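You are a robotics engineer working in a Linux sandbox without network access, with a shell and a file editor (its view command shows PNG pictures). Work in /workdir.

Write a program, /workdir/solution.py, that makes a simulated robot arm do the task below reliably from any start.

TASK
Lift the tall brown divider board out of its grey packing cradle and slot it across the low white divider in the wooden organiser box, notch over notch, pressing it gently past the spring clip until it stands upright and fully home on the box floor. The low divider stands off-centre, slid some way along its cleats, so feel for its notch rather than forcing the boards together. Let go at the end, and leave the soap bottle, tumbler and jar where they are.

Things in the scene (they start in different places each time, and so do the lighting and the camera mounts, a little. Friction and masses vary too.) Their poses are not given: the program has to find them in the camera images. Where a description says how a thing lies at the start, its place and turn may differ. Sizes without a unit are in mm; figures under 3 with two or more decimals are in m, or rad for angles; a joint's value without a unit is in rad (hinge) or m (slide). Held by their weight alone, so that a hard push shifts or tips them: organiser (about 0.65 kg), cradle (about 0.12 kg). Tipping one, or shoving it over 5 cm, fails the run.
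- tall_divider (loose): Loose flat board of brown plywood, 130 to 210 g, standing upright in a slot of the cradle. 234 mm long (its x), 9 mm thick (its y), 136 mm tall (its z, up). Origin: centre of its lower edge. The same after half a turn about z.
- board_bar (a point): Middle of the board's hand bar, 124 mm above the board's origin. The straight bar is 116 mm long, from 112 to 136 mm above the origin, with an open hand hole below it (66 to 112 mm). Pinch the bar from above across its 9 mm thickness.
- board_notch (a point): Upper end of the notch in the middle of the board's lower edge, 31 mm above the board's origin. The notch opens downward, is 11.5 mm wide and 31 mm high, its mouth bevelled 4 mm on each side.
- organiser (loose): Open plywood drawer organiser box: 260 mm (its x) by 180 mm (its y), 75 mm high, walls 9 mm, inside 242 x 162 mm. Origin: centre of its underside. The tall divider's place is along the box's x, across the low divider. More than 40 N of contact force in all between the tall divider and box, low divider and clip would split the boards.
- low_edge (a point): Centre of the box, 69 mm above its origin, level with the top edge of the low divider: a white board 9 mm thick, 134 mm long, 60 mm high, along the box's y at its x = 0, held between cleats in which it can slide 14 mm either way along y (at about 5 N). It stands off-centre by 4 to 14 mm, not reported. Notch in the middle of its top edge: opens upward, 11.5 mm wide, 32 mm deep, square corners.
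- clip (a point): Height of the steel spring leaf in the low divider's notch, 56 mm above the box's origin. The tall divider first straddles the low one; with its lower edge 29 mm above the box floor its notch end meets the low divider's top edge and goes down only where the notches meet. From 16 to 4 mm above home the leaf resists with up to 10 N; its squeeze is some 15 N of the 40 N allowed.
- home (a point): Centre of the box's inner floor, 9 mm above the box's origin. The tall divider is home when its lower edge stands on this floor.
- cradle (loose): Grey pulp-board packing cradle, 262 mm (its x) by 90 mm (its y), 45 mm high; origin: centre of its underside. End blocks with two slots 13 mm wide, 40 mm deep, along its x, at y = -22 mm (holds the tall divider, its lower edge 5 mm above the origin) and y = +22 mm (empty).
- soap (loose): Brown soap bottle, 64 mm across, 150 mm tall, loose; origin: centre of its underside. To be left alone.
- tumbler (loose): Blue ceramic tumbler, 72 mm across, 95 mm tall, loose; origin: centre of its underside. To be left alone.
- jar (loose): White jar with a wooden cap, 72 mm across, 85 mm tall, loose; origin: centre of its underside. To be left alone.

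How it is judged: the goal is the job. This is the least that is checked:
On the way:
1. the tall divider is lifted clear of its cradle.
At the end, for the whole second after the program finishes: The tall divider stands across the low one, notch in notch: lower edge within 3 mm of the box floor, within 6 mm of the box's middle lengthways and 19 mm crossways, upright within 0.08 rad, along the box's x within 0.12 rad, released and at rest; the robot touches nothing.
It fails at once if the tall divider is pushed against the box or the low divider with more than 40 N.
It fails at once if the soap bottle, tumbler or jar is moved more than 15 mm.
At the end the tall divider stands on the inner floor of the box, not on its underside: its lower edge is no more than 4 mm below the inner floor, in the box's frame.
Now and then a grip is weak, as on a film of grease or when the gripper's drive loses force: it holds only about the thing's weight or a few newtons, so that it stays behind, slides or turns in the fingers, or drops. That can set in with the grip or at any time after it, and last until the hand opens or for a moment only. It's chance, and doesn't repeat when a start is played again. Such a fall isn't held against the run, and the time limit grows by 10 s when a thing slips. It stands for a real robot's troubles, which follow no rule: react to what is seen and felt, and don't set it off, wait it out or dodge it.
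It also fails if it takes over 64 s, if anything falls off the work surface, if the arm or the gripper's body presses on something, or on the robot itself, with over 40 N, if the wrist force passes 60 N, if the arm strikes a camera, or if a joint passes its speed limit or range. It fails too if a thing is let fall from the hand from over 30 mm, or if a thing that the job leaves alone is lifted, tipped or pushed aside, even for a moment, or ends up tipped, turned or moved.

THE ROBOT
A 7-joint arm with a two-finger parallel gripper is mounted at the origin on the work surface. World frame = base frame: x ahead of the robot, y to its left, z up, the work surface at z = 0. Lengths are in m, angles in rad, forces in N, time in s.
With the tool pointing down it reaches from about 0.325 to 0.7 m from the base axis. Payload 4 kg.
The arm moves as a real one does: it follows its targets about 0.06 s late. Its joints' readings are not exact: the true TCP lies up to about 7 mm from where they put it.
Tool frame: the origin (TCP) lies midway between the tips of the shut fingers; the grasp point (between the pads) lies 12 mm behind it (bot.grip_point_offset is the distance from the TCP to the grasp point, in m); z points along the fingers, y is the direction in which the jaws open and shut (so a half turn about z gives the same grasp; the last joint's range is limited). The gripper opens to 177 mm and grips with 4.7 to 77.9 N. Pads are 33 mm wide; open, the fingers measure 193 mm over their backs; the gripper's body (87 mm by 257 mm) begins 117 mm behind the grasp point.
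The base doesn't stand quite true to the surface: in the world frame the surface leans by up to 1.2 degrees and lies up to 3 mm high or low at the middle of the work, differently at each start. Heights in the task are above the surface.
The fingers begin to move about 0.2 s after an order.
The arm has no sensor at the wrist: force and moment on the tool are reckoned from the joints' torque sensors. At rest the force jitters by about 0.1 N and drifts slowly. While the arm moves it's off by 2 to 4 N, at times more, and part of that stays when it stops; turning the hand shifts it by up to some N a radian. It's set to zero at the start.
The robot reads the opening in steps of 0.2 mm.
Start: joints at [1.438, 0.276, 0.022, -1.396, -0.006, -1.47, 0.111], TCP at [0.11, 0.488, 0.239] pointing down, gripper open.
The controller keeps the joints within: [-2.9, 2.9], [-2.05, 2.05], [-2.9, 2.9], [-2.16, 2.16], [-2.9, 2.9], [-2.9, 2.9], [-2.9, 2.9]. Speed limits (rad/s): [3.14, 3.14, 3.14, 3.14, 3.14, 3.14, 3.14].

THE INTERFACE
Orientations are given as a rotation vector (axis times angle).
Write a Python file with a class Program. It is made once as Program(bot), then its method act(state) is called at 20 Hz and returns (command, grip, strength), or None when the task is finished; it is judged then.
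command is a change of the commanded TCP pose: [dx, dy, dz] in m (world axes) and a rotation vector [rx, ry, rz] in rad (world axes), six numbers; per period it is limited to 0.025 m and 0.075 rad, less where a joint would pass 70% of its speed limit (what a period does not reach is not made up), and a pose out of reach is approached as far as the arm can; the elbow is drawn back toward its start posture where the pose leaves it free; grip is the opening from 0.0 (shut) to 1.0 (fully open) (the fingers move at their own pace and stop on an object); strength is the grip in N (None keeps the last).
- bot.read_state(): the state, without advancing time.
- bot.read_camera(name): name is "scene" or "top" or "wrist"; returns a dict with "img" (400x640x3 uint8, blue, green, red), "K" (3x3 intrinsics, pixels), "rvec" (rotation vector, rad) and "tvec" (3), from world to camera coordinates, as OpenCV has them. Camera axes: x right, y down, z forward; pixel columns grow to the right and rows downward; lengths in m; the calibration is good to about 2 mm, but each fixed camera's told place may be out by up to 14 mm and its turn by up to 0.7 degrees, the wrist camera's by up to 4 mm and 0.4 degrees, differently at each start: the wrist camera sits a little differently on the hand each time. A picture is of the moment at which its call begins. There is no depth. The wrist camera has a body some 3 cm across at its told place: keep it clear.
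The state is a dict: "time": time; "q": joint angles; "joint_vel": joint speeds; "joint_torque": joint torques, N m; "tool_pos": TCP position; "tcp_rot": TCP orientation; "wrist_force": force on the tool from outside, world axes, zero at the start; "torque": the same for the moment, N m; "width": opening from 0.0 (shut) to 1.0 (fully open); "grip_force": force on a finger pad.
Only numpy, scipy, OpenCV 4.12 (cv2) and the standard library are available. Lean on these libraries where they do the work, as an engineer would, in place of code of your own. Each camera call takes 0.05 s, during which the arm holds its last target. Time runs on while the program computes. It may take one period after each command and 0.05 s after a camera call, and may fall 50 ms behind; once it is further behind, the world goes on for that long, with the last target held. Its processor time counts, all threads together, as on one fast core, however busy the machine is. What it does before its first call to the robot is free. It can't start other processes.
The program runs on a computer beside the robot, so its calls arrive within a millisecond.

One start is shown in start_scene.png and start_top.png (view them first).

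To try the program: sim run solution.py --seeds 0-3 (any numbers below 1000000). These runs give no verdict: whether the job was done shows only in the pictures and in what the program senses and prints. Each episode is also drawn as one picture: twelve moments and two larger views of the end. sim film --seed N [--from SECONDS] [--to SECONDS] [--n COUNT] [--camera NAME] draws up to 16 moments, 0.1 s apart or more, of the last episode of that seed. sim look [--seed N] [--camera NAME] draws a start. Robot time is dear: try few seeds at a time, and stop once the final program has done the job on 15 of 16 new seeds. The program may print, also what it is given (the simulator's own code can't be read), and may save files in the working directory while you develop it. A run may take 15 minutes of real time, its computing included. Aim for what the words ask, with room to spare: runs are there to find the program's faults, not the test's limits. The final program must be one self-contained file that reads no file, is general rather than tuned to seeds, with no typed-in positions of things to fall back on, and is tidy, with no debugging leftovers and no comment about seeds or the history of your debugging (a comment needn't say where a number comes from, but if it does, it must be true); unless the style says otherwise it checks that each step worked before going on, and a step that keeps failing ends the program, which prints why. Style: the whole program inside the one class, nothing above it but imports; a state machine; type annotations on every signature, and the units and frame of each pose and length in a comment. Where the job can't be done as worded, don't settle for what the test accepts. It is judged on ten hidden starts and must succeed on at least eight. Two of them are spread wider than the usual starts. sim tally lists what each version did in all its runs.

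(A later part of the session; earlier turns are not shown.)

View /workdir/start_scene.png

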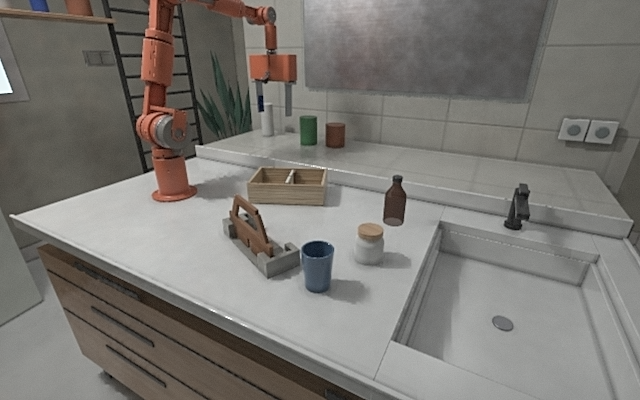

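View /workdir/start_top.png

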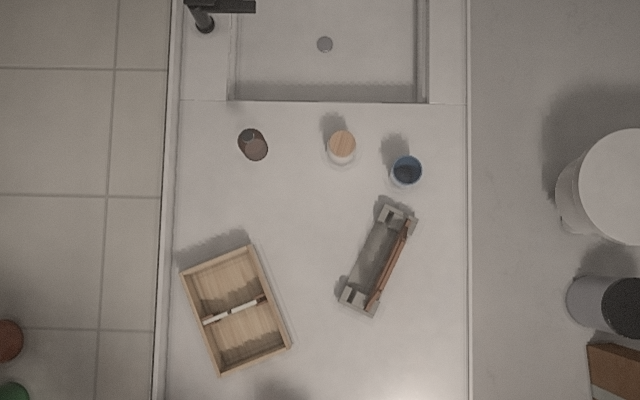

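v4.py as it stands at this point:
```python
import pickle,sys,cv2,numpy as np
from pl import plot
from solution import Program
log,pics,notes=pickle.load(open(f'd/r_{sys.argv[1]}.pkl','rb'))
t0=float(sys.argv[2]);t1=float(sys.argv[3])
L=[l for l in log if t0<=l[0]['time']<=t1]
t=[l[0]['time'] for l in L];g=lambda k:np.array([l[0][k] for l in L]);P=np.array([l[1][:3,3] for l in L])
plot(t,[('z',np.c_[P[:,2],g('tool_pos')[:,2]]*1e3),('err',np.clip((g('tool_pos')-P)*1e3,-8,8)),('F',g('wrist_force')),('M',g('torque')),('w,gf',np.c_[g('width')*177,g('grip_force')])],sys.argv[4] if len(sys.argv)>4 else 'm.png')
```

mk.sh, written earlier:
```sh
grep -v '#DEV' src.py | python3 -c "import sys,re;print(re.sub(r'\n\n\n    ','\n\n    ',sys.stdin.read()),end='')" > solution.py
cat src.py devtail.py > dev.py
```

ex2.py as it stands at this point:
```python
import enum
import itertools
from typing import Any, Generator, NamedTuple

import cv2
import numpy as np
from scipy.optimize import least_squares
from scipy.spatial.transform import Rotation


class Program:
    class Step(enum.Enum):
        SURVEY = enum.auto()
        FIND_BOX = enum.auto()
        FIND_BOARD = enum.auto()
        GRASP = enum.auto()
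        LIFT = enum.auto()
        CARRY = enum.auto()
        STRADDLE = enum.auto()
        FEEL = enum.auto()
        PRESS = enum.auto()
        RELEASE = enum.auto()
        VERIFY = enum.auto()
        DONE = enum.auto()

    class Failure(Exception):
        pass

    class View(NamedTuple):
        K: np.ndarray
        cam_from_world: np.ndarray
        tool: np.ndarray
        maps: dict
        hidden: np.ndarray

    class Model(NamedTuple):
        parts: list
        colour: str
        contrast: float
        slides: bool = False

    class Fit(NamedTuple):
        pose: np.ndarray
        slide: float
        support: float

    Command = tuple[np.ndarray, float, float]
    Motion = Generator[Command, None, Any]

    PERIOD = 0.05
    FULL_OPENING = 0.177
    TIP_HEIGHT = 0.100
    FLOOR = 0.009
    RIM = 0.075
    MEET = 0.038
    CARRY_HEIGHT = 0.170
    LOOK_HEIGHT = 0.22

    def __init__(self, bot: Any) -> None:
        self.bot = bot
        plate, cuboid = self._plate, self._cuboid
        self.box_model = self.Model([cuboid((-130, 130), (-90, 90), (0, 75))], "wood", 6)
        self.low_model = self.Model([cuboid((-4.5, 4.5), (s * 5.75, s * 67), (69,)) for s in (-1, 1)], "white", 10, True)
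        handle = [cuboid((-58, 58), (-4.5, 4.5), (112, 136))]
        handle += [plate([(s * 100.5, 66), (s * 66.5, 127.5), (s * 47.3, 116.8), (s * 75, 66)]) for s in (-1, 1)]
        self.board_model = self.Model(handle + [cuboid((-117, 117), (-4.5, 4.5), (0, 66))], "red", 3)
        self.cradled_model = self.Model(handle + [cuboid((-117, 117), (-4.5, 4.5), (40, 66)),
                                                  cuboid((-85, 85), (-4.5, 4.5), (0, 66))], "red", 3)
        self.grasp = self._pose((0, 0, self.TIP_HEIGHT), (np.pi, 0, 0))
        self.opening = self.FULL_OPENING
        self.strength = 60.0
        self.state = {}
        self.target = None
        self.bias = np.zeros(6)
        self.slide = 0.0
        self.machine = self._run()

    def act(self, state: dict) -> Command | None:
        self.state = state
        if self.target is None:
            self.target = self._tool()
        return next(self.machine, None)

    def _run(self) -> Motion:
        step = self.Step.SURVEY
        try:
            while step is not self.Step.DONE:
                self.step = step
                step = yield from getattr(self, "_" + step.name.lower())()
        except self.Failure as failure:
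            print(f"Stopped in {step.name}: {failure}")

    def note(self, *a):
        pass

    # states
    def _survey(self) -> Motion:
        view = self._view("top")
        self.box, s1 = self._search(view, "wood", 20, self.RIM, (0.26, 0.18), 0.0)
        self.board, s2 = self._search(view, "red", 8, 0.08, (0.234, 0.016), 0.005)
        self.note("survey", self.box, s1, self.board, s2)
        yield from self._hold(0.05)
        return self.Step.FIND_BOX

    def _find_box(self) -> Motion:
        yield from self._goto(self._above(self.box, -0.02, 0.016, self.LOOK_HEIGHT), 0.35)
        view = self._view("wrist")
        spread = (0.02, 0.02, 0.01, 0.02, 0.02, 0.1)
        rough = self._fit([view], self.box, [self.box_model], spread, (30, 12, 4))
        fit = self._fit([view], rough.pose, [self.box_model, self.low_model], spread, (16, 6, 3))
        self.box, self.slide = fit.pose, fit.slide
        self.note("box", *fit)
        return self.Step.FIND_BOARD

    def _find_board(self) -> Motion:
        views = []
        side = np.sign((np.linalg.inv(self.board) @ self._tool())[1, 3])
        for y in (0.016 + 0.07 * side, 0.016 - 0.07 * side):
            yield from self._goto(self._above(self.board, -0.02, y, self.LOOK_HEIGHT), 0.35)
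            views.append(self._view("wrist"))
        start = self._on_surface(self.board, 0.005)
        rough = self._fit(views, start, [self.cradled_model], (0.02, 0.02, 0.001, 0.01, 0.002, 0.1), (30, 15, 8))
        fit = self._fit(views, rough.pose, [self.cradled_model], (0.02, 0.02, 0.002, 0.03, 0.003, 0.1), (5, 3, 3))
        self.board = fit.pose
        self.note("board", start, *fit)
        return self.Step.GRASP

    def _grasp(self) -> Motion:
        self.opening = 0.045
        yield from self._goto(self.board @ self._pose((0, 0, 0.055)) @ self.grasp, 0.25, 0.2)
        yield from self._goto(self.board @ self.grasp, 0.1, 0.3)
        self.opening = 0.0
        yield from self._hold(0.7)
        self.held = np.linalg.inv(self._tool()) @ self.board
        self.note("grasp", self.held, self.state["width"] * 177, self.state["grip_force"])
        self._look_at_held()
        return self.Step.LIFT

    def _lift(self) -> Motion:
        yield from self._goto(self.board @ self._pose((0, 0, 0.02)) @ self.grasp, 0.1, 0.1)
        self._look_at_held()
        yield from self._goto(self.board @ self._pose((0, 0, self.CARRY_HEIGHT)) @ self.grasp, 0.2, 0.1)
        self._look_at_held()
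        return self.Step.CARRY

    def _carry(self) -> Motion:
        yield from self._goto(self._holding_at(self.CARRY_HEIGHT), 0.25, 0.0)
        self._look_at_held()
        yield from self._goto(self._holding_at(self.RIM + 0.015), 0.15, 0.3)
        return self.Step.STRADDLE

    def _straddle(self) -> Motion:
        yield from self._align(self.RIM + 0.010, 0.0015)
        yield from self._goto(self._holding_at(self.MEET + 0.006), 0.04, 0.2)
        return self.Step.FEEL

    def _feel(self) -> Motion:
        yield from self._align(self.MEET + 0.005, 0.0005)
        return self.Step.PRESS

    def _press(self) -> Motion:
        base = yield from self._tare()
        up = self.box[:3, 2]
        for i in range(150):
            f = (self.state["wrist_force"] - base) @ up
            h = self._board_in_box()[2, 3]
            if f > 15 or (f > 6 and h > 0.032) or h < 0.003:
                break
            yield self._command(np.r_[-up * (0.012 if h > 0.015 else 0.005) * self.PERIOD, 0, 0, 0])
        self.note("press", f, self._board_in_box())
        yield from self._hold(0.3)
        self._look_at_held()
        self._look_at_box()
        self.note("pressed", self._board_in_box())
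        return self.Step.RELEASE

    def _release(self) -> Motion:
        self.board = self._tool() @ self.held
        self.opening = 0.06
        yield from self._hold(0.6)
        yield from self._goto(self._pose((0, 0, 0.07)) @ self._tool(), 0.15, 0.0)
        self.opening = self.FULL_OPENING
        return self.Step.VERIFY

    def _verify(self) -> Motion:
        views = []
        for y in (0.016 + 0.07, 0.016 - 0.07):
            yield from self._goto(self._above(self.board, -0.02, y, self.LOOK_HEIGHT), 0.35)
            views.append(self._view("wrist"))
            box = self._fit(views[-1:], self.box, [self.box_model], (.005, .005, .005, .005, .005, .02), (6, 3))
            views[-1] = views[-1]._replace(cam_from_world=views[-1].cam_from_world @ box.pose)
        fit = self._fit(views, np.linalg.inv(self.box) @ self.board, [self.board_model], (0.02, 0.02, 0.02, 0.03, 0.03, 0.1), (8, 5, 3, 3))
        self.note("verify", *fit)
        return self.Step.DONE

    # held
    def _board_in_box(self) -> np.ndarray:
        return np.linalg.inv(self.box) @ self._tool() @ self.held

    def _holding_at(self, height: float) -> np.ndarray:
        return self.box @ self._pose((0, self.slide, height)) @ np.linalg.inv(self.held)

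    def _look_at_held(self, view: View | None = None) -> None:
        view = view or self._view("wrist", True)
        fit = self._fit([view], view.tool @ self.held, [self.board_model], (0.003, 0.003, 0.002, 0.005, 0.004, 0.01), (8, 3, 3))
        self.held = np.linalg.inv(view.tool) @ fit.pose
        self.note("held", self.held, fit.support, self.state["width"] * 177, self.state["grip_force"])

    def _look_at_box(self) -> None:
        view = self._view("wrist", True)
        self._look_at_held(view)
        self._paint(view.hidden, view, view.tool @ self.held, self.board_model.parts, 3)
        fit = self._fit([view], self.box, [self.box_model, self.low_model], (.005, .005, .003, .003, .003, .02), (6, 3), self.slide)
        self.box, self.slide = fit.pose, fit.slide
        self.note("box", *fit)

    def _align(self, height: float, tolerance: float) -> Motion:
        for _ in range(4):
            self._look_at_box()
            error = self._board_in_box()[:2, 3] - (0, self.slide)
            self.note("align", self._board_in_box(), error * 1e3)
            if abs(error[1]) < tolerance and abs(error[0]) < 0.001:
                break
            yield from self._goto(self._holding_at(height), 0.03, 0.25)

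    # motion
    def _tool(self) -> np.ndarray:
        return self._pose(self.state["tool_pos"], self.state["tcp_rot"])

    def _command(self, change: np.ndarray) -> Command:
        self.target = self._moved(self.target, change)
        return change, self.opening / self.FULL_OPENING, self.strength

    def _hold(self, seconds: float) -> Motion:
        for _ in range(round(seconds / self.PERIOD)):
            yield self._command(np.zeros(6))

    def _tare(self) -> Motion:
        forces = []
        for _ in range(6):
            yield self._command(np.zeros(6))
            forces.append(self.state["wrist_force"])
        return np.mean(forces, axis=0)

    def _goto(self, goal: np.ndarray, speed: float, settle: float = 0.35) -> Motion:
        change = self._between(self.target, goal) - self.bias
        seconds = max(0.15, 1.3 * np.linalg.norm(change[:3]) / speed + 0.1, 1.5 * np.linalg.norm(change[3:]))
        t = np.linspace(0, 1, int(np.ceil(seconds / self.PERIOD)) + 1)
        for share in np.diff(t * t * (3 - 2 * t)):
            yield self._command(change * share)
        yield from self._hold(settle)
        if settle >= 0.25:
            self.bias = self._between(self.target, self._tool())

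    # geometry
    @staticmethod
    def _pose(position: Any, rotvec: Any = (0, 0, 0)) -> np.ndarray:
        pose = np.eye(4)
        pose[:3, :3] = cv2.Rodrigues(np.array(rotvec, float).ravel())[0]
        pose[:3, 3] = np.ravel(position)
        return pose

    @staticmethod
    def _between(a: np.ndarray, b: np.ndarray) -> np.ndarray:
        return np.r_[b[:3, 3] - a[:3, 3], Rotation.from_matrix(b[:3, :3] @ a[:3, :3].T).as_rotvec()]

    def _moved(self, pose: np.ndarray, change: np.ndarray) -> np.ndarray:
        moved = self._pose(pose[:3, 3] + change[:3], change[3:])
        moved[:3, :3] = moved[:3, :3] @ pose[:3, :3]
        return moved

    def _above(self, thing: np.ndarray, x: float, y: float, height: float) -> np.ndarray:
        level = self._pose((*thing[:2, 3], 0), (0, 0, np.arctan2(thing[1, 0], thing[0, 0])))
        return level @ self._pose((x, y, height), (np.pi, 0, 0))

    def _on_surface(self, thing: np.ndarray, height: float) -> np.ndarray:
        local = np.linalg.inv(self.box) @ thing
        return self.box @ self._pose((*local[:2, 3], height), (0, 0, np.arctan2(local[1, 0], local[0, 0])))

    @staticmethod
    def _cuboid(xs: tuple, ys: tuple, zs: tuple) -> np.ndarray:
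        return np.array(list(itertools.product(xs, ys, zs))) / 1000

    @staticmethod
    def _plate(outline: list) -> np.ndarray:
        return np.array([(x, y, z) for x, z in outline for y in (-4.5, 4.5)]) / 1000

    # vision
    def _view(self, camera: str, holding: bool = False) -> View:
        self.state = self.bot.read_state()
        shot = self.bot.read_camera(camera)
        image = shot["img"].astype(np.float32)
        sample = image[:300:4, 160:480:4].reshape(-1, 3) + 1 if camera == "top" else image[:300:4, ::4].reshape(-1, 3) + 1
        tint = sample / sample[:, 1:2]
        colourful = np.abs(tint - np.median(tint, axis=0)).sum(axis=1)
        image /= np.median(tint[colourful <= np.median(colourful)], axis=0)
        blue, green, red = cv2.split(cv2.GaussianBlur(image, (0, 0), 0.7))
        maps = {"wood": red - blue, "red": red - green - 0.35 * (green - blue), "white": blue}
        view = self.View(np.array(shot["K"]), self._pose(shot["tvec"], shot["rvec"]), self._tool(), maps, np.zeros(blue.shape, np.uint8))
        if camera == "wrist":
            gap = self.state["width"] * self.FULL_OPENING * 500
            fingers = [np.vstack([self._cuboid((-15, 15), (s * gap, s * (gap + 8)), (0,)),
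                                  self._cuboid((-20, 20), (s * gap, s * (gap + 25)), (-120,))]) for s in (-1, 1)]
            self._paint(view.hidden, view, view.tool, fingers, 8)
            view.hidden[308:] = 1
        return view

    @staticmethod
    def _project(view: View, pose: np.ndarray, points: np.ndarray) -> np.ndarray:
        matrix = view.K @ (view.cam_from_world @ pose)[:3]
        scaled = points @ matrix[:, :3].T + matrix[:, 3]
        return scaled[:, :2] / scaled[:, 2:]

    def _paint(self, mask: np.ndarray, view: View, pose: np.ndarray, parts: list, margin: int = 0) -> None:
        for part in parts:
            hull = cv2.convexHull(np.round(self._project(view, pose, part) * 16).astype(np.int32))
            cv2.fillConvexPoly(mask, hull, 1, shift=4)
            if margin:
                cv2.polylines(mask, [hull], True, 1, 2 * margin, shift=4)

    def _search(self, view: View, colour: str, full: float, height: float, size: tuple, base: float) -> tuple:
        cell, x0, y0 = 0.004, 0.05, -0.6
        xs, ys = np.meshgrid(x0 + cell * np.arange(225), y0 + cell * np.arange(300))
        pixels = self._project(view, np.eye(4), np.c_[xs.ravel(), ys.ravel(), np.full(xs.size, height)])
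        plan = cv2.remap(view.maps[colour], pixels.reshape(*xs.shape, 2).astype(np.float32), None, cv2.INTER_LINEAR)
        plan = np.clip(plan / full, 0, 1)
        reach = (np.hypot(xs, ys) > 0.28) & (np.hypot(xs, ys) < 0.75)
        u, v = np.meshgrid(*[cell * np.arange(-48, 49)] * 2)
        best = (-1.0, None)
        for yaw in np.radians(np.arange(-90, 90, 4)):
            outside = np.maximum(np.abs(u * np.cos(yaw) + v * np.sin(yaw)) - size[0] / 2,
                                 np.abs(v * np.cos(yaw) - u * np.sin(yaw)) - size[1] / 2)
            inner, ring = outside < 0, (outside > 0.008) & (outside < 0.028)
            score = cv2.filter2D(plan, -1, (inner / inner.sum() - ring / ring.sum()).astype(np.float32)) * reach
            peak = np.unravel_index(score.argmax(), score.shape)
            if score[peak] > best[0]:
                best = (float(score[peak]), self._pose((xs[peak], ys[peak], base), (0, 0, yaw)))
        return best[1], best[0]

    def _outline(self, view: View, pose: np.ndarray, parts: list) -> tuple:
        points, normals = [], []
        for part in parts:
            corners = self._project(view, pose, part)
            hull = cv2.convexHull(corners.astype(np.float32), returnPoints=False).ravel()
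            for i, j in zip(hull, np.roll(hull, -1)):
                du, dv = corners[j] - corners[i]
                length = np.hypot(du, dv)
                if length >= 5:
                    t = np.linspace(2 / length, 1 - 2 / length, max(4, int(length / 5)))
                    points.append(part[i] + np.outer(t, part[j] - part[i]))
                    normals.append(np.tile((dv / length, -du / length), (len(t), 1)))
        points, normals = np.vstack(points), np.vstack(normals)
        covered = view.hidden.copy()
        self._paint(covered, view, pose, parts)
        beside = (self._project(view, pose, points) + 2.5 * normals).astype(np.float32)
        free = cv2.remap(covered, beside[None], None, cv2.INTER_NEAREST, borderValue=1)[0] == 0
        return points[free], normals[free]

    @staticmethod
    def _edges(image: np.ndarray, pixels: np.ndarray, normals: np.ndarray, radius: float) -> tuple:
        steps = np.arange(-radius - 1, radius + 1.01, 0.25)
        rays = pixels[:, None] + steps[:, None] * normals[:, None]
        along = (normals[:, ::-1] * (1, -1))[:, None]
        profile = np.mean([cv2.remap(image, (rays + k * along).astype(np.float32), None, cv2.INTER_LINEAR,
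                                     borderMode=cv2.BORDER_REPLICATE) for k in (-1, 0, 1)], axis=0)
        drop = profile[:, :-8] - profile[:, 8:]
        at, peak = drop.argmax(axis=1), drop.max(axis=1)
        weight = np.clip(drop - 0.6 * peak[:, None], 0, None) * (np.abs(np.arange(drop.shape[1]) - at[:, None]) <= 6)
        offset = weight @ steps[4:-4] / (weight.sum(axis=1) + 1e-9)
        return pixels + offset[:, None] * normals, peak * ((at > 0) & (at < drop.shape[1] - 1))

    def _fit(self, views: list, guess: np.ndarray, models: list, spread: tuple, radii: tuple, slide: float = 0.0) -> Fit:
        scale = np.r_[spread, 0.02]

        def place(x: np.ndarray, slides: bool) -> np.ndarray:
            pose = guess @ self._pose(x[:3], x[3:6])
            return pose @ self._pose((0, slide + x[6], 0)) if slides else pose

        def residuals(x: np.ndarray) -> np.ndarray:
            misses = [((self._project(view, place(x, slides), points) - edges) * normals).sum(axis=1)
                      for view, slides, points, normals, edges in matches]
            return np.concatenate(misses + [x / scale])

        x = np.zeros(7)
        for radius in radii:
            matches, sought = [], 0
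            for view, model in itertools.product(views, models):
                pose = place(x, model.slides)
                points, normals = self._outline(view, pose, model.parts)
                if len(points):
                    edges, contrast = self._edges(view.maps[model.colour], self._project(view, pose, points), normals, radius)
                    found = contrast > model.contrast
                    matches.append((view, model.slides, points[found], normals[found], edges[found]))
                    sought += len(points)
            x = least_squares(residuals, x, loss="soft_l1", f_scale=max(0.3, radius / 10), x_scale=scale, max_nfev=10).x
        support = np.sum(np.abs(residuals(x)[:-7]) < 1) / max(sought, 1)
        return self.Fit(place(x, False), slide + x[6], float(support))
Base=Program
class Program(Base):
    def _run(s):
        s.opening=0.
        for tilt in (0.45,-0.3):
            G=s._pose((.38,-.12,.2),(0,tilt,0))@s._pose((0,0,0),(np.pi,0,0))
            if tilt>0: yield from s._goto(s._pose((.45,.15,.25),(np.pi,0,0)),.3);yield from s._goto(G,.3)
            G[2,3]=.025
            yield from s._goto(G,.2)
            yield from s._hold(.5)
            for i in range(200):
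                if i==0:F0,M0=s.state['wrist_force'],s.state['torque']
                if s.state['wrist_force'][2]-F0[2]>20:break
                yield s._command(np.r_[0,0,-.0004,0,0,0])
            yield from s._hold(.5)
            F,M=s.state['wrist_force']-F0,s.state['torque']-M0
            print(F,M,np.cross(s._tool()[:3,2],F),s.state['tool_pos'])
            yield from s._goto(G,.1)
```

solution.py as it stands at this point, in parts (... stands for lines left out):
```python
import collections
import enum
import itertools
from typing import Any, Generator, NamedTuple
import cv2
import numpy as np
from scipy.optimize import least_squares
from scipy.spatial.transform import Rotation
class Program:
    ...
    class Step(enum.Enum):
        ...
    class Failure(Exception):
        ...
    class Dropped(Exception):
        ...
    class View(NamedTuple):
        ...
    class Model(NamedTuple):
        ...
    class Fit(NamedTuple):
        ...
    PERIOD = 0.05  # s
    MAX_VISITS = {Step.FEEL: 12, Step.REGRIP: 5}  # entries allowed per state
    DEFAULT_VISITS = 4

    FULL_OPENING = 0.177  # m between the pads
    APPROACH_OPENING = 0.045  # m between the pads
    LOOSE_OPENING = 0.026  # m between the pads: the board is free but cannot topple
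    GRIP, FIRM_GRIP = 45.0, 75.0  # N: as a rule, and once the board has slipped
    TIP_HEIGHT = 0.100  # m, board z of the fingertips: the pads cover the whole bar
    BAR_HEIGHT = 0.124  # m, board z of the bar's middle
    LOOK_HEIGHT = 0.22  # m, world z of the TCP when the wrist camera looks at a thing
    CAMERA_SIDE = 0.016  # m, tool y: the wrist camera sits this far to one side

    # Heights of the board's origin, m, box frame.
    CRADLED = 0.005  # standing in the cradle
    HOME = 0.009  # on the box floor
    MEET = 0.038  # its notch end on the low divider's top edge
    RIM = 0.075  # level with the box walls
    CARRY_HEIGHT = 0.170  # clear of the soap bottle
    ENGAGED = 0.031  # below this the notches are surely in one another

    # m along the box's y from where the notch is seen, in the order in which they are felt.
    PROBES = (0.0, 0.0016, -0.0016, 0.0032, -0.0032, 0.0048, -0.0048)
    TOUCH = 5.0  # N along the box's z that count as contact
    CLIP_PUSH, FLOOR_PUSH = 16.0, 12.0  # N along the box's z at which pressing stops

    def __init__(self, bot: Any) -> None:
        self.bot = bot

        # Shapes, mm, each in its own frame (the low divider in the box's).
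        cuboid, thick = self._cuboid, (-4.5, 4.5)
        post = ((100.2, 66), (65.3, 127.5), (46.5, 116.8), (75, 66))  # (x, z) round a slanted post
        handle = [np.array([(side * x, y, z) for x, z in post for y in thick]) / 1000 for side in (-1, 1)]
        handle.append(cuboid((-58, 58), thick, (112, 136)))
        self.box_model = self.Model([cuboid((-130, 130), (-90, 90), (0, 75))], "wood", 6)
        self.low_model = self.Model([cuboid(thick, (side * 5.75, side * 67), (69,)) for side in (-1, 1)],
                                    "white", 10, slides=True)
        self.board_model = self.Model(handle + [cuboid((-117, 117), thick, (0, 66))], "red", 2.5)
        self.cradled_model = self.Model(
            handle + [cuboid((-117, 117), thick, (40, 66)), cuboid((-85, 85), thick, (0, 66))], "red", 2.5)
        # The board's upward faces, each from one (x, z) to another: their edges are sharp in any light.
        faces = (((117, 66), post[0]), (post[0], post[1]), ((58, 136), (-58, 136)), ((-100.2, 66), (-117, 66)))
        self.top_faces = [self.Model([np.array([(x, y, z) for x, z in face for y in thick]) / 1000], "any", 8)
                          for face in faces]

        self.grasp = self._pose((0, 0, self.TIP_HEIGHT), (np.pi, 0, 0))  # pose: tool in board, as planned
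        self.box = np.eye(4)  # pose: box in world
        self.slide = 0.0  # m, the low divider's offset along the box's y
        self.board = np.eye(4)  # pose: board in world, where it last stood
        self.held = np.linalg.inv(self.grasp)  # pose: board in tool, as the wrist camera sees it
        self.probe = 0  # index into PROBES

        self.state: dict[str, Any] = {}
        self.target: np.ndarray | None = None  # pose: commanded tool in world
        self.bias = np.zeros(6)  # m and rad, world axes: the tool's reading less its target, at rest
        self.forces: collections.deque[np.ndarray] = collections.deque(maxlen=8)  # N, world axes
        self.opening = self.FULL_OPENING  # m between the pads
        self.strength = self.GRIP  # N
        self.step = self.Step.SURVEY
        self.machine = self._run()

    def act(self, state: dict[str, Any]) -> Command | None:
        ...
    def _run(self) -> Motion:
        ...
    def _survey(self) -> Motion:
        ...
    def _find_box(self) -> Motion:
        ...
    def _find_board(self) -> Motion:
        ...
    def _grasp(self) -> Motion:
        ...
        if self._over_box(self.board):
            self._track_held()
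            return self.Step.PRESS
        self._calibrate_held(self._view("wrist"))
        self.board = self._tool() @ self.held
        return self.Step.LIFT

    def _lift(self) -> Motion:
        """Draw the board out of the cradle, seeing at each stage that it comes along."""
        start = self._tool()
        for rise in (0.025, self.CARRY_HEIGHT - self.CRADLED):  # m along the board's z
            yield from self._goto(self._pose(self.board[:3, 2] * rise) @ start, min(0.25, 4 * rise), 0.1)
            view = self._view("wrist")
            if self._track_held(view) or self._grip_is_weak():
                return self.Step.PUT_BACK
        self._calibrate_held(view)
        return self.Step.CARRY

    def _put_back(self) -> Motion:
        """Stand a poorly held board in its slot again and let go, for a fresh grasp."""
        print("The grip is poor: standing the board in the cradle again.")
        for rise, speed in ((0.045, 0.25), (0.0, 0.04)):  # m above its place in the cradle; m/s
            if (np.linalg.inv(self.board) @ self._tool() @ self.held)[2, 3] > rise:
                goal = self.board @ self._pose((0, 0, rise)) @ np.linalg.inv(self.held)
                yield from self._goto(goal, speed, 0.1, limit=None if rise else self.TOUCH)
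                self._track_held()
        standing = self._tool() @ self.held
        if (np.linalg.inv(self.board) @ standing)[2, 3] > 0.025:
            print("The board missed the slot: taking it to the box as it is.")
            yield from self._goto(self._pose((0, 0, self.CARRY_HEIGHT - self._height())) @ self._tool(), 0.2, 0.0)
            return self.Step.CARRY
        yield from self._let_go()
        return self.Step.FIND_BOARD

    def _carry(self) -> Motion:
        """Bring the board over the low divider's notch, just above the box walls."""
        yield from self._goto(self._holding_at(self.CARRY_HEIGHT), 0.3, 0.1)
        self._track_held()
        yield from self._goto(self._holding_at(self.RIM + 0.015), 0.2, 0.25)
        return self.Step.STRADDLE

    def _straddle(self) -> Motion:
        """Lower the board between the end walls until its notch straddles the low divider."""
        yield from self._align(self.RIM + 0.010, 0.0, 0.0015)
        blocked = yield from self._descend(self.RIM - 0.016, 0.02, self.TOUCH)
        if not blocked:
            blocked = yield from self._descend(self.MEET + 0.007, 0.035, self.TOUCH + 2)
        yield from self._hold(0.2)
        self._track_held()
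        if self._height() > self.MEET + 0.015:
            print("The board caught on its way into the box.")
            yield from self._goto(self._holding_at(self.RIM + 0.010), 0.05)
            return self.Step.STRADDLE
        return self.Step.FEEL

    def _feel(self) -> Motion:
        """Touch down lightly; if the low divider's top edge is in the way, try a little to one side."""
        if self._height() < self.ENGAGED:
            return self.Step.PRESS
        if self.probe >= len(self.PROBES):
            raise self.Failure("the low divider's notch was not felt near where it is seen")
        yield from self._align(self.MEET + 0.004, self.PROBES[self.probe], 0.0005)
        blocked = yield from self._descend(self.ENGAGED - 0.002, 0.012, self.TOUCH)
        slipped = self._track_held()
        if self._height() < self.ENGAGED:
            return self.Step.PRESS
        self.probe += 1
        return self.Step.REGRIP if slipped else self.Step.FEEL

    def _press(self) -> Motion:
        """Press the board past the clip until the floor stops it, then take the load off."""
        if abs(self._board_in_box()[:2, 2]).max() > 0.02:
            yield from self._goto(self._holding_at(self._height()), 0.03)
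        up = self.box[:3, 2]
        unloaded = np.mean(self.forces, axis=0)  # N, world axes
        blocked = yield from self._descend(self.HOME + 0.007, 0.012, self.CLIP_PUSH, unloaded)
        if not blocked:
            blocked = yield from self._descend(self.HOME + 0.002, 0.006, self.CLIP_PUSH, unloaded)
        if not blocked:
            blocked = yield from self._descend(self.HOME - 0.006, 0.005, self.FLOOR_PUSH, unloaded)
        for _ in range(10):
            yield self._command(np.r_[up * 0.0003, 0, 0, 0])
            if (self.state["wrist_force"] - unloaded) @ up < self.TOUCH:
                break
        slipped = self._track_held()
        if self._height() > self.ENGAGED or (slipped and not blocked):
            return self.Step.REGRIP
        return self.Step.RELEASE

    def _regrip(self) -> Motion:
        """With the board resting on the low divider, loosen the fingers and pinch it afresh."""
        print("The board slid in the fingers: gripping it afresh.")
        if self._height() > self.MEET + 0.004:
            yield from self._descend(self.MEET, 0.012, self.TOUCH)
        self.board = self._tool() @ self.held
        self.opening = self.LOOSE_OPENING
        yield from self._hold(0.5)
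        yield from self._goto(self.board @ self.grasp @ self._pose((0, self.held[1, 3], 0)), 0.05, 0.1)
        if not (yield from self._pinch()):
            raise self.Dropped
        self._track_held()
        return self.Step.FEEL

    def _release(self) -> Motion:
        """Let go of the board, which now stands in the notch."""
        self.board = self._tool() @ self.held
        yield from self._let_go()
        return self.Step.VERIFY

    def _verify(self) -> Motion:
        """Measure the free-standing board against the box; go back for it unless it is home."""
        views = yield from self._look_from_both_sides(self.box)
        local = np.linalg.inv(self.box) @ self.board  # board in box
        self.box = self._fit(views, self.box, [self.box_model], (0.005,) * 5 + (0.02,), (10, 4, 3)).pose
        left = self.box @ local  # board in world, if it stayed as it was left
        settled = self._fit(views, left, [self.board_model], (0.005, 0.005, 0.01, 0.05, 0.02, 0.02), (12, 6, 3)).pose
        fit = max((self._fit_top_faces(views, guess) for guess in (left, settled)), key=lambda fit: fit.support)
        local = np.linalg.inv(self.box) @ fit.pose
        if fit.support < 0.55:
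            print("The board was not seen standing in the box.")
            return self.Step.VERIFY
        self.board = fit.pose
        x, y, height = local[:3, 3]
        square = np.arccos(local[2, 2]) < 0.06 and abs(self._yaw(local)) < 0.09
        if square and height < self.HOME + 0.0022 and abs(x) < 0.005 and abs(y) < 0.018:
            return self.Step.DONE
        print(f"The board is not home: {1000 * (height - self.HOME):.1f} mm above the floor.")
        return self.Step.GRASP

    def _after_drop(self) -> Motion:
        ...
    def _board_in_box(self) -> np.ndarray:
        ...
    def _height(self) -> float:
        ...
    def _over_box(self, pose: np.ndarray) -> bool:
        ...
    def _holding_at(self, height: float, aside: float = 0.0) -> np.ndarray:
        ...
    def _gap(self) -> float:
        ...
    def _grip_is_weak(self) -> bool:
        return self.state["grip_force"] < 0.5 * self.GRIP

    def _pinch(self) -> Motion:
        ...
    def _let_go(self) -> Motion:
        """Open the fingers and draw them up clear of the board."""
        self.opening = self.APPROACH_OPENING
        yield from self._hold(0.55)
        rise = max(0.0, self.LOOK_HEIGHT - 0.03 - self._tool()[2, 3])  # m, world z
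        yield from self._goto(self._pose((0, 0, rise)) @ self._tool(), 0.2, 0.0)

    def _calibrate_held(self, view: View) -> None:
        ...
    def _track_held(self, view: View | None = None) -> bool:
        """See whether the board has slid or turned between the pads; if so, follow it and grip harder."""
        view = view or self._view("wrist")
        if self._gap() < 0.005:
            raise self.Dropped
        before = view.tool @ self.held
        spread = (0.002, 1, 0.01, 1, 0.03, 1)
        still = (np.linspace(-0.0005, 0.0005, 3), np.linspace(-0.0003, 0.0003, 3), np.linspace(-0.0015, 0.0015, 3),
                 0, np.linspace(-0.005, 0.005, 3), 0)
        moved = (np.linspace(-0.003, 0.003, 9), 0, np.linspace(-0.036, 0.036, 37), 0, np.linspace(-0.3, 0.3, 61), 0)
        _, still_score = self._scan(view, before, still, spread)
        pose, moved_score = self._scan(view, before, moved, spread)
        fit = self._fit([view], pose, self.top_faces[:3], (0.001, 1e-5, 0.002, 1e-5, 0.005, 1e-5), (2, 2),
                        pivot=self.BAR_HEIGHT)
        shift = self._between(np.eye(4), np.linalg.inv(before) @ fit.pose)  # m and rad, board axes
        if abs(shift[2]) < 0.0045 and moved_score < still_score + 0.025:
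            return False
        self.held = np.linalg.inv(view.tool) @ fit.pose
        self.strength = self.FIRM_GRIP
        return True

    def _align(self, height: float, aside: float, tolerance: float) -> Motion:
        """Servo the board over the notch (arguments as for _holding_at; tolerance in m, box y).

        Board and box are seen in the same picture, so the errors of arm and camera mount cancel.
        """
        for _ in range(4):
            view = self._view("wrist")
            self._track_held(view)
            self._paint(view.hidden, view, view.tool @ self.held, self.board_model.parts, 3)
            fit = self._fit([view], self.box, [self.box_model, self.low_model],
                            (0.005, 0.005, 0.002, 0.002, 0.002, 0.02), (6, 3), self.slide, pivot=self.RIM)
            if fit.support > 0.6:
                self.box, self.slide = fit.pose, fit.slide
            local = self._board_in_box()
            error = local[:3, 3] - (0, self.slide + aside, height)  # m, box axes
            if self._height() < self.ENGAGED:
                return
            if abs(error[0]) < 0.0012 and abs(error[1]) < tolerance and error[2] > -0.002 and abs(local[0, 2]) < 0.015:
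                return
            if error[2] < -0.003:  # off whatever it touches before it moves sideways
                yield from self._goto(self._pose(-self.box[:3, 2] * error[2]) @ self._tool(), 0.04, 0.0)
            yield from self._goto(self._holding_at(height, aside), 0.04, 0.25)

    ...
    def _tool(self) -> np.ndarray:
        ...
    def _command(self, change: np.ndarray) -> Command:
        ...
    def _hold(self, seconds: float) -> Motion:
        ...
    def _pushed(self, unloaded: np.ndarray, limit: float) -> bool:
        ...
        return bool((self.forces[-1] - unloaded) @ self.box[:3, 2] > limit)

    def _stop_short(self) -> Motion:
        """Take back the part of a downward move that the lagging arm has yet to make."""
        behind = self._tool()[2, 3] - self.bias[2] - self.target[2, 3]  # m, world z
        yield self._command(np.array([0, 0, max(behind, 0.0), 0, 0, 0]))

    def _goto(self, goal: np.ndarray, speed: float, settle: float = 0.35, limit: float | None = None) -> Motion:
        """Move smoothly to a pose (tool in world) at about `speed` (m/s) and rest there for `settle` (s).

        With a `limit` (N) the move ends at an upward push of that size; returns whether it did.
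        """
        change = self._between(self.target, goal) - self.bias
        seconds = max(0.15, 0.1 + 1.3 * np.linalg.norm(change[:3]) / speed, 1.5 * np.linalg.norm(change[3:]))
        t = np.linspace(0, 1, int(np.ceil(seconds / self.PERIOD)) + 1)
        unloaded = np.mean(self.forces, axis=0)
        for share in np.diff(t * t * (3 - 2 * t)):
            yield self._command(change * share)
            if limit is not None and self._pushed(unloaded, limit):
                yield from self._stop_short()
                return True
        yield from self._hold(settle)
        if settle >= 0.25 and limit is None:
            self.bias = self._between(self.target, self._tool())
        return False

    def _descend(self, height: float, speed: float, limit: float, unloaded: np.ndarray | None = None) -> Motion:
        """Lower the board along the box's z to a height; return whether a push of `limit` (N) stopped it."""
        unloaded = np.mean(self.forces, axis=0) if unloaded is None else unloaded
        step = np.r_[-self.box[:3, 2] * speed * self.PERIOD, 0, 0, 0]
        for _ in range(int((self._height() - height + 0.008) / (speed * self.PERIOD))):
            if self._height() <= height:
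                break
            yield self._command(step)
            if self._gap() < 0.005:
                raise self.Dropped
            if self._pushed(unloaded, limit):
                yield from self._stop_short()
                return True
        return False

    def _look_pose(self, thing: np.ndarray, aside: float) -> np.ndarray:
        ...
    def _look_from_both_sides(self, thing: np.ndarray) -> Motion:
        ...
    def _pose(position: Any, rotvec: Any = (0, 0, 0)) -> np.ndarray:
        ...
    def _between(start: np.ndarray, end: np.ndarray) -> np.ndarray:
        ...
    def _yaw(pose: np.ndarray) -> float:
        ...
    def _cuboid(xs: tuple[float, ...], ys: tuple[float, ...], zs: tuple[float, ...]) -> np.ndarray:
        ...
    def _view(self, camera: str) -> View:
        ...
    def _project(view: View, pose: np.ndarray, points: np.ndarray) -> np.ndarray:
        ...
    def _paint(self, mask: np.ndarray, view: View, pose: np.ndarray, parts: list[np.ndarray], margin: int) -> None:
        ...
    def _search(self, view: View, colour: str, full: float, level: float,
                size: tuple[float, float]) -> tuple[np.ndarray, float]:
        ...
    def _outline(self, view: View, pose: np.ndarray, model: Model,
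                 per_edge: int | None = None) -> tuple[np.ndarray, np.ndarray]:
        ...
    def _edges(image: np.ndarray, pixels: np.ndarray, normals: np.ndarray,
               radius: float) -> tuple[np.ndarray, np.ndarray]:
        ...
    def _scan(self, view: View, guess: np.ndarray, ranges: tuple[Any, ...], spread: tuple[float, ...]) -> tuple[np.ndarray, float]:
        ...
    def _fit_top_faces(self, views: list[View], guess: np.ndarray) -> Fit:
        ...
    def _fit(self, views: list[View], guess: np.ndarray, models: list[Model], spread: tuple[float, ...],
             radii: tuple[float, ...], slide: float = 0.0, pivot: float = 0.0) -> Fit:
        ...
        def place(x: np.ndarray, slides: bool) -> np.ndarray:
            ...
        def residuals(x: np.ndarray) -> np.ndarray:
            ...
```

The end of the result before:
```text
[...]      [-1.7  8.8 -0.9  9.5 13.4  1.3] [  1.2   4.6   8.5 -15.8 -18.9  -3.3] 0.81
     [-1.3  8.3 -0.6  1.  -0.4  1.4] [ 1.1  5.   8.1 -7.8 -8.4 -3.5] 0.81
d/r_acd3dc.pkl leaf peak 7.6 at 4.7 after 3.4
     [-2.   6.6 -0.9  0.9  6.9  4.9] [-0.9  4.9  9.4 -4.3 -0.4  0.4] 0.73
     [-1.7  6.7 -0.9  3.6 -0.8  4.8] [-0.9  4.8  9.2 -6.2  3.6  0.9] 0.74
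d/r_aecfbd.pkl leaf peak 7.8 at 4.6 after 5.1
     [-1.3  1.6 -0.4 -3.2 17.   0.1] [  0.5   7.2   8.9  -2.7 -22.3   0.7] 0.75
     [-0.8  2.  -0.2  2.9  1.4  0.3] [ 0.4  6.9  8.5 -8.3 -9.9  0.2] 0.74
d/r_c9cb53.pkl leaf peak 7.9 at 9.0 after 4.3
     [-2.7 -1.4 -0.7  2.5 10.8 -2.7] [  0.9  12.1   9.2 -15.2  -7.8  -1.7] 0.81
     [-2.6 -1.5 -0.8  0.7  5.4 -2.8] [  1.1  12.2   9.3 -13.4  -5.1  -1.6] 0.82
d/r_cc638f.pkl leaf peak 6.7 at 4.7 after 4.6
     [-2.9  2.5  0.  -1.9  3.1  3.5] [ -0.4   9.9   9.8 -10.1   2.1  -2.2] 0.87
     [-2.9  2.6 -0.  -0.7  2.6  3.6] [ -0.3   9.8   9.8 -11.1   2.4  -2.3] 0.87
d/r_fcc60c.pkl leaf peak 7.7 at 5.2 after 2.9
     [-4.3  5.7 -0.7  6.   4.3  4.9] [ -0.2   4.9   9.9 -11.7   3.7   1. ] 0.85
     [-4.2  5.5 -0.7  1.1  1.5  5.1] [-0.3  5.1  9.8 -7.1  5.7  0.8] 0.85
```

```bash
cd /workdir; grep -E "box|align|press" d/r_99344f.txt | cut -c1-150; python3 v4.py 99344f 15 24; sim film --seed 12 --from 15.8 --to 21.8 --n 12 --camera wrist
```

View /workdir/m.png

```text
3.40 box [547.7 -65.7 1.9 | -2 -17 -282] 0.006461 0.9788
13.25 align [547.5 -65.5 1.3 | -2 -17 -281] 0.0063 0.9483 [0.4 7.7 90.2 | 2 0 -0] [0.36 1.38 5.19]
15.65 align [547.1 -65.5 1.4 | -1 -17 -283] 0.006207 0.9735 [0.7 6.7 41.4 | -0 0 2] [ 0.71  0.49 -0.63]
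19.66 press True [0.4 5.7 8.2 | -1 -0 -0] [-4.03  0.63 13.87]
picture: /workdir/pics/part_0_12.png
```

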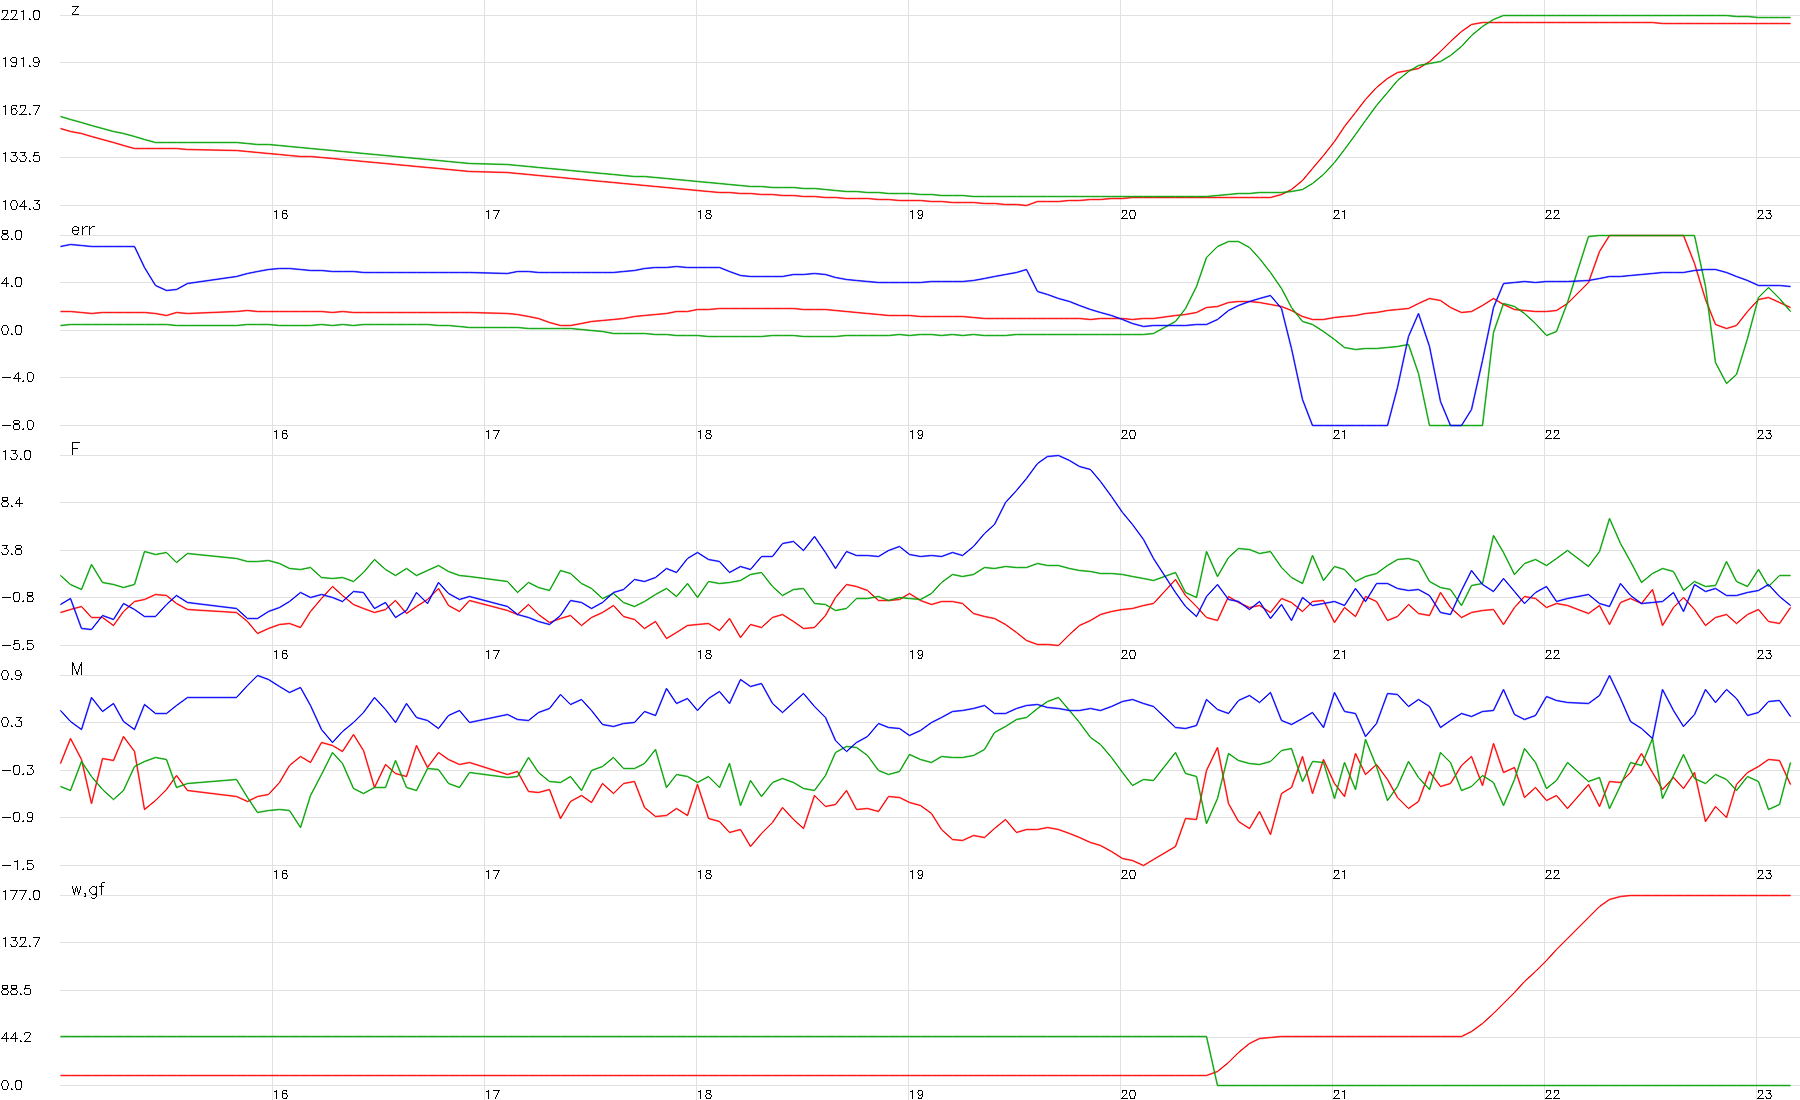

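```bash
cd /workdir; python3 - <<'E'
s=open('src.py').read()
def rep(a,b,n=1):
    global s
    assert s.count(a)>=1,a
    s=s.replace(a,b)
def between(a,b,new):
    global s
    i=s.index(a);j=s.index(b,i);s=s[:i]+new+s[j:]
rep("TIP_HEIGHT = 0.100 ","TIP_HEIGHT = 0.088 ")
rep("    CLIP_PUSH, FLOOR_PUSH = 16.0, 12.0  # N along the box's z at which pressing stops\n",
    "    PUSH, FIRM_PUSH = 12.5, 15.5  # N along the box's z at which pressing stops: at first, and on a retry\n")
rep("        self.step = self.Step.SURVEY\n","        self.push = self.PUSH  # N\n        self.step = self.Step.SURVEY\n")
rep('''mm above the floor.")
''','''mm above the floor.")
        self.push = self.FIRM_PUSH
''')
rep('[self.box_model], (0.005,) * 5 + (0.02,), (10, 4, 3)).pose','[self.box_model], (0.005, 0.005, 0.005, 0.001, 0.001, 0.02),\n                             (16, 6, 3), pivot=self.RIM).pose')
rep("(0.005, 0.005, 0.002, 0.002, 0.002, 0.02)","(0.005, 0.005, 0.002, 0.001, 0.001, 0.02)")
between("    def _lift","    def _carry",'''    def _lift(self) -> Motion:
        """Draw the board out of the cradle, seeing at each stage that it comes along."""
        start = self._tool()
        for rise in (0.025, self.CARRY_HEIGHT - self.CRADLED):  # m along the board's z
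            yield from self._goto(self._pose(self.board[:3, 2] * rise) @ start, min(0.25, 4 * rise), 0.1)
            view = self._view("wrist")
            if self._track_held(view) or self._grip_is_weak():
                return self.Step.PUT_BACK
        self._calibrate_held(view)
        return self.Step.CARRY

    def _put_back(self) -> Motion:
        """Stand a poorly held board in its slot again and let go, for a fresh grasp."""
        print("The grip is poor: standing the board in the cradle again.")
        seat = (np.linalg.inv(self.box) @ self.board)[2, 3]  # m, its height in the slot
        if self._height() > seat + 0.050:
            yield from self._goto(self.board @ self._pose((0, 0, 0.048)) @ np.linalg.inv(self.held), 0.25, 0.15)
        yield from self._descend(seat - 0.006, 0.03, self.TOUCH)
        self._track_held()
        self.note("putback", np.linalg.inv(self.board) @ self._tool() @ self.held)  #DEV
        if self._height() > seat + 0.025:
            print("The board missed the slot: taking it to the box as it is.")
            yield from self._raise(self.CARRY_HEIGHT - self._height(), 0.2)
            return self.Step.CARRY
        yield from self._let_go()
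        return self.Step.FIND_BOARD

''')
between("    def _straddle","    def _release",'''    def _straddle(self) -> Motion:
        """Lower the board between the end walls until its notch straddles the low divider."""
        yield from self._align(self.RIM + 0.010, 0.0, 0.0015)
        blocked = yield from self._descend(self.RIM - 0.016, 0.02, self.TOUCH)
        if not blocked:
            blocked = yield from self._descend(self.MEET + 0.008, 0.03, self.TOUCH + 1)
        yield from self._hold(0.2)
        self._track_held()
        if self._height() > self.MEET + 0.017:
            print("The board caught on its way into the box.")
            yield from self._raise(self.RIM + 0.012 - self._height(), 0.08)
            return self.Step.STRADDLE
        return self.Step.FEEL

    def _feel(self) -> Motion:
        """Touch down lightly; if the low divider's top edge is in the way, try a little to one side."""
        if self._height() < self.ENGAGED:
            return self.Step.PRESS
        if self.probe >= len(self.PROBES):
            raise self.Failure("the low divider's notch was not felt near where it is seen")
        yield from self._align(self.MEET + 0.005, self.PROBES[self.probe], 0.0006)
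        blocked = yield from self._descend(self.ENGAGED - 0.004, 0.012, self.TOUCH)
        slipped = self._track_held()
        self.note("probe", self.probe, blocked, slipped, self._board_in_box())  #DEV
        if self._height() < self.ENGAGED:
            return self.Step.PRESS
        if blocked:  # on the top edge, which tells the height better than the camera does
            self.held = self.held @ self._pose((0, 0, self.MEET - self._height()))
        self.probe += 1
        return self.Step.REGRIP if slipped or self._grip_is_weak() else self.Step.FEEL

    def _press(self) -> Motion:
        """Press the board past the clip until the floor stops it."""
        local = self._board_in_box()
        if np.abs(local[:2, 2]).max() > 0.02:
            yield from self._goto(self._holding_at(local[2, 3]), 0.03, limit=self.TOUCH)
        unloaded = np.mean(self.forces, axis=0)  # N, world axes
        blocked = yield from self._descend(self.HOME + 0.006, 0.012, self.push, unloaded, give=0.15)
        if not blocked:
            blocked = yield from self._descend(self.HOME - 0.007, 0.005, self.push, unloaded, give=0.15)
        self.note("press", blocked, self._board_in_box(), self.state["wrist_force"] - unloaded)  #DEV
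        self._track_held()
        return self.Step.RELEASE if blocked and self._height() < self.ENGAGED else self.Step.REGRIP

    def _regrip(self) -> Motion:
        """With the board resting on the low divider, loosen the fingers and pinch it afresh."""
        print("The grip is poor: pinching the board afresh.")
        if self._height() > self.MEET + 0.004:
            yield from self._descend(self.MEET, 0.012, self.TOUCH)
        self.board = self._tool() @ self.held
        self.opening = self.LOOSE_OPENING
        yield from self._hold(0.5)
        yield from self._goto(self._tool() @ self.held @ self._pose((0, 0, self.TIP_HEIGHT - self.held[2, 3]))
                              @ np.linalg.inv(self.held), 0.05, 0.2)
        if not (yield from self._pinch()):
            raise self.Dropped
        self._track_held()
        return self.Step.FEEL

''')
rep('''        yield from self._goto(self._tool() @ self.held @ self._pose((0, 0, self.TIP_HEIGHT - self.held[2, 3]))
                              @ np.linalg.inv(self.held), 0.05, 0.2)
''','''        yield from self._raise(self.TIP_HEIGHT - self.held[2, 3], 0.05)
''')
rep('''        rise = max(0.0, self.LOOK_HEIGHT - 0.03 - self._tool()[2, 3])  # m, world z
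        yield from self._goto(self._pose((0, 0, rise)) @ self._tool(), 0.2, 0.0)
''','''        yield from self._raise(max(0.0, self.LOOK_HEIGHT - 0.03 - self._tool()[2, 3]), 0.2)
''')
rep('''                yield from self._goto(self._pose(-self.box[:3, 2] * error[2]) @ self._tool(), 0.04, 0.0)
            yield from self._goto(self._holding_at(height, aside), 0.04, 0.25)
''','''                yield from self._raise(-error[2], 0.04)
            if (yield from self._goto(self._holding_at(height, aside), 0.04, 0.3, limit=self.TOUCH + 2)):
                return
''')
rep('''    def _descend(self, height: float, speed: float, limit: float, unloaded: np.ndarray | None = None) -> Motion:
        """Lower the board along the box's z to a height; return whether a push of `limit` (N) stopped it."""
''','''    def _raise(self, rise: float, speed: float) -> Motion:
        """Move the target by `rise` (m) along the box's z, at about `speed` (m/s)."""
        yield from self._glide(np.r_[self.box[:3, 2] * rise, 0, 0, 0], speed, 0.0)

    def _descend(self, height: float, speed: float, limit: float, unloaded: np.ndarray | None = None,
                 give: float = 0.0) -> Motion:
        """Lower the board along the box's z to a height; return whether a push of `limit` (N) stopped it.

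        Each period the target follows by the share `give` where the arm is being pushed sideways.
        """
''')
rep('''            yield self._command(step)
''','''            strain = self._between(self.target, self._tool()) - self.bias  # m and rad, world axes
            yield self._command(step + give * np.r_[strain[:2], 0, 0, 0, 0])
''')
between("    def _goto","        seconds = max",'''    def _goto(self, goal: np.ndarray, speed: float, settle: float = 0.35, limit: float | None = None) -> Motion:
        """Glide to a pose (tool in world, by the joints' readings)."""
        return (yield from self._glide(self._between(self.target, goal) - self.bias, speed, settle, limit))

    def _glide(self, change: np.ndarray, speed: float, settle: float, limit: float | None = None) -> Motion:
        """Make a change (m and rad, world axes) smoothly at about `speed` (m/s), then rest for `settle` (s).

        With a `limit` (N) the move ends at an upward push of that size; returns whether it did.
        """
''')
rep("if settle >= 0.25 and limit is None:","if settle >= 0.25:")
rep("< 0.5 * self.GRIP","< 0.8 * self.GRIP")
rep('''        if abs(shift[2]) < 0.0045 and moved_score < still_score + 0.025:
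''','''        if moved_score < still_score + (0.005 if abs(shift[2]) > 0.0045 else 0.05):
''')
open('src.py','w').write(s)
E
sh mk.sh; mv d/r_* old/; sim run dev.py --seeds 15-24 | grep -v drawn
```

```text
seed 15: ran (26.14 s, 0.69 s of it while the program computed)
  peaks (forces smoothed over 0.04 s; joint_speed as a share of its limit): {'wrist_N': 13.91, 'joint_speed': 0.4}
  printed:
    The tall divider is home.
    e5092f
    18.78 probe 0 False False [0.3 13.1 26.6 | -0 -0 -1]
    21.58 press True [5.3 16.0 6.6 | 1 -1 1] [-4.26 -3.03 15.16]
    24.68 verify [1.3 12.2 9.5 | -4 4 -1] 0.83
seed 16: ran (25.11 s, 0.61 s of it while the program computed)
  peaks (forces smoothed over 0.04 s; joint_speed as a share of its limit): {'wrist_N': 11.41, 'joint_speed': 0.27}
  printed:
    The tall divider is home.
    e9f14e
    18.00 probe 0 False False [0.4 9.8 26.6 | -2 -1 1]
    20.60 press True [0.9 9.6 7.7 | -1 -0 1] [-0.85  0.41 13.49]
    23.65 verify [2.1 10.2 6.7 | 6 -16 3] 0.7725
seed 17: ran (25.07 s, 0.57 s of it while the program computed)
  peaks (forces smoothed over 0.04 s; joint_speed as a share of its limit): {'wrist_N': 13.76, 'joint_speed': 0.3}
  printed:
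    The tall divider is home.
    e8c13b
    17.88 probe 0 False False [-0.4 12.8 26.4 | -0 1 2]
    20.58 press True [0.2 12.3 8.1 | -0 1 2] [-5.07 -3.02 13.6 ]
    23.63 verify [-0.3 12.6 9.1 | -3 2 -3] 0.7231
seed 18: ran (23.51 s, 0.56 s of it while the program computed)
  peaks (forces smoothed over 0.04 s; joint_speed as a share of its limit): {'wrist_N': 11.93, 'joint_speed': 0.29}
  printed:
    The tall divider is home.
    05b8bf
    16.92 probe 0 False False [0.8 12.0 26.6 | -1 -0 -0]
    18.98 press True [1.9 11.5 10.9 | 1 -2 2] [ 1.16  4.18 13.81]
    22.08 verify [1.1 11.7 8.4 | -6 0 0] 0.7852
seed 19: ran (27.71 s, 0.76 s of it while the program computed)
  peaks (forces smoothed over 0.04 s; joint_speed as a share of its limit): {'wrist_N': 11.68, 'joint_speed': 0.27}
  printed:
    The grip is poor: pinching the board afresh.
    The tall divider is home.
    3ee59c
    17.15 probe 0 False False [1.1 9.2 27.0 | -2 0 2]
    20.70 press False [0.7 7.9 2.0 | -1 -1 2] [2.55 3.92 4.64]
    20.70 slip [-0.86 -0.    8.87 -0.    1.45 -0.  ] 0.6711 0.01666
    23.18 press True [-0.0 7.7 10.8 | -1 -0 2] [-2.1   0.87  7.78]
    26.27 verify [0.7 9.3 8.2 | 5 -6 -3] 0.707
seed 20: ran (32.24 s, 0.69 s of it while the program computed)
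  peaks (forces smoothed over 0.04 s; joint_speed as a share of its limit): {'wrist_N': 10.82, 'joint_speed': 0.31}
  printed:
    The grip is poor: standing the board in the cradle again.
    The tall divider is home.
    9d438f
    10.69 putback [0.4 -0.7 -2.4 | -1 -1 1]
    25.09 probe 0 False False [0.1 4.1 26.9 | 0 1 -0]
    27.64 press True [-0.4 3.3 8.1 | -0 1 -0] [ 0.88  1.53 12.78]
    30.80 verify [-1.1 3.3 8.9 | -2 -1 3] 0.8203
seed 21: ran (24.22 s, 0.67 s of it while the program computed)
  peaks (forces smoothed over 0.04 s; joint_speed as a share of its limit): {'wrist_N': 11.9, 'joint_speed': 0.24}
  printed:
    The tall divider is home.
    01b1d3
    17.17 probe 0 False False [1.0 5.9 27.0 | -0 -1 2]
    19.72 press True [3.4 6.9 8.3 | 1 -3 2] [-0.57 -3.9  13.54]
    22.77 verify [1.9 4.7 9.6 | -4 0 2] 0.8164
seed 22: ran (25.49 s, 0.59 s of it while the program computed)
  peaks (forces smoothed over 0.04 s; joint_speed as a share of its limit): {'wrist_N': 12.85, 'joint_speed': 0.43}
  printed:
    The tall divider is home.
    821389
    18.26 probe 0 False False [0.4 7.0 26.7 | -1 -1 0]
    20.91 press True [1.2 6.1 7.9 | -2 -1 1] [-0.44 -0.32 13.92]
    24.07 verify [1.5 5.5 9.0 | -9 -0 1] 0.7677
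seed 23: ran (24.36 s, 0.61 s of it while the program computed)
  peaks (forces smoothed over 0.04 s; joint_speed as a share of its limit): {'wrist_N': 12.57, 'joint_speed': 0.25}
  printed:
    The tall divider is home.
    20c184
    17.13 probe 0 False False [0.5 8.2 26.9 | -1 -1 -1]
    19.83 press True [1.8 7.4 7.6 | 2 -1 -1] [-1.83 -2.77 13.44]
    22.93 verify [1.8 7.4 9.4 | -4 -2 1] 0.8125
seed 24: ran (24.44 s, 0.69 s of it while the program computed)
  peaks (forces smoothed over 0.04 s; joint_speed as a share of its limit): {'wrist_N': 11.21, 'joint_speed': 0.56}
  printed:
    The tall divider is home.
    91d49e
    17.40 probe 0 False False [0.0 4.0 26.8 | -0 -0 -1]
    19.85 press True [0.0 2.9 8.4 | -0 1 -2] [-2.4   0.4  12.91]
    23.00 verify [0.0 2.6 7.9 | -7 -4 -1] 0.7795
10 run
```

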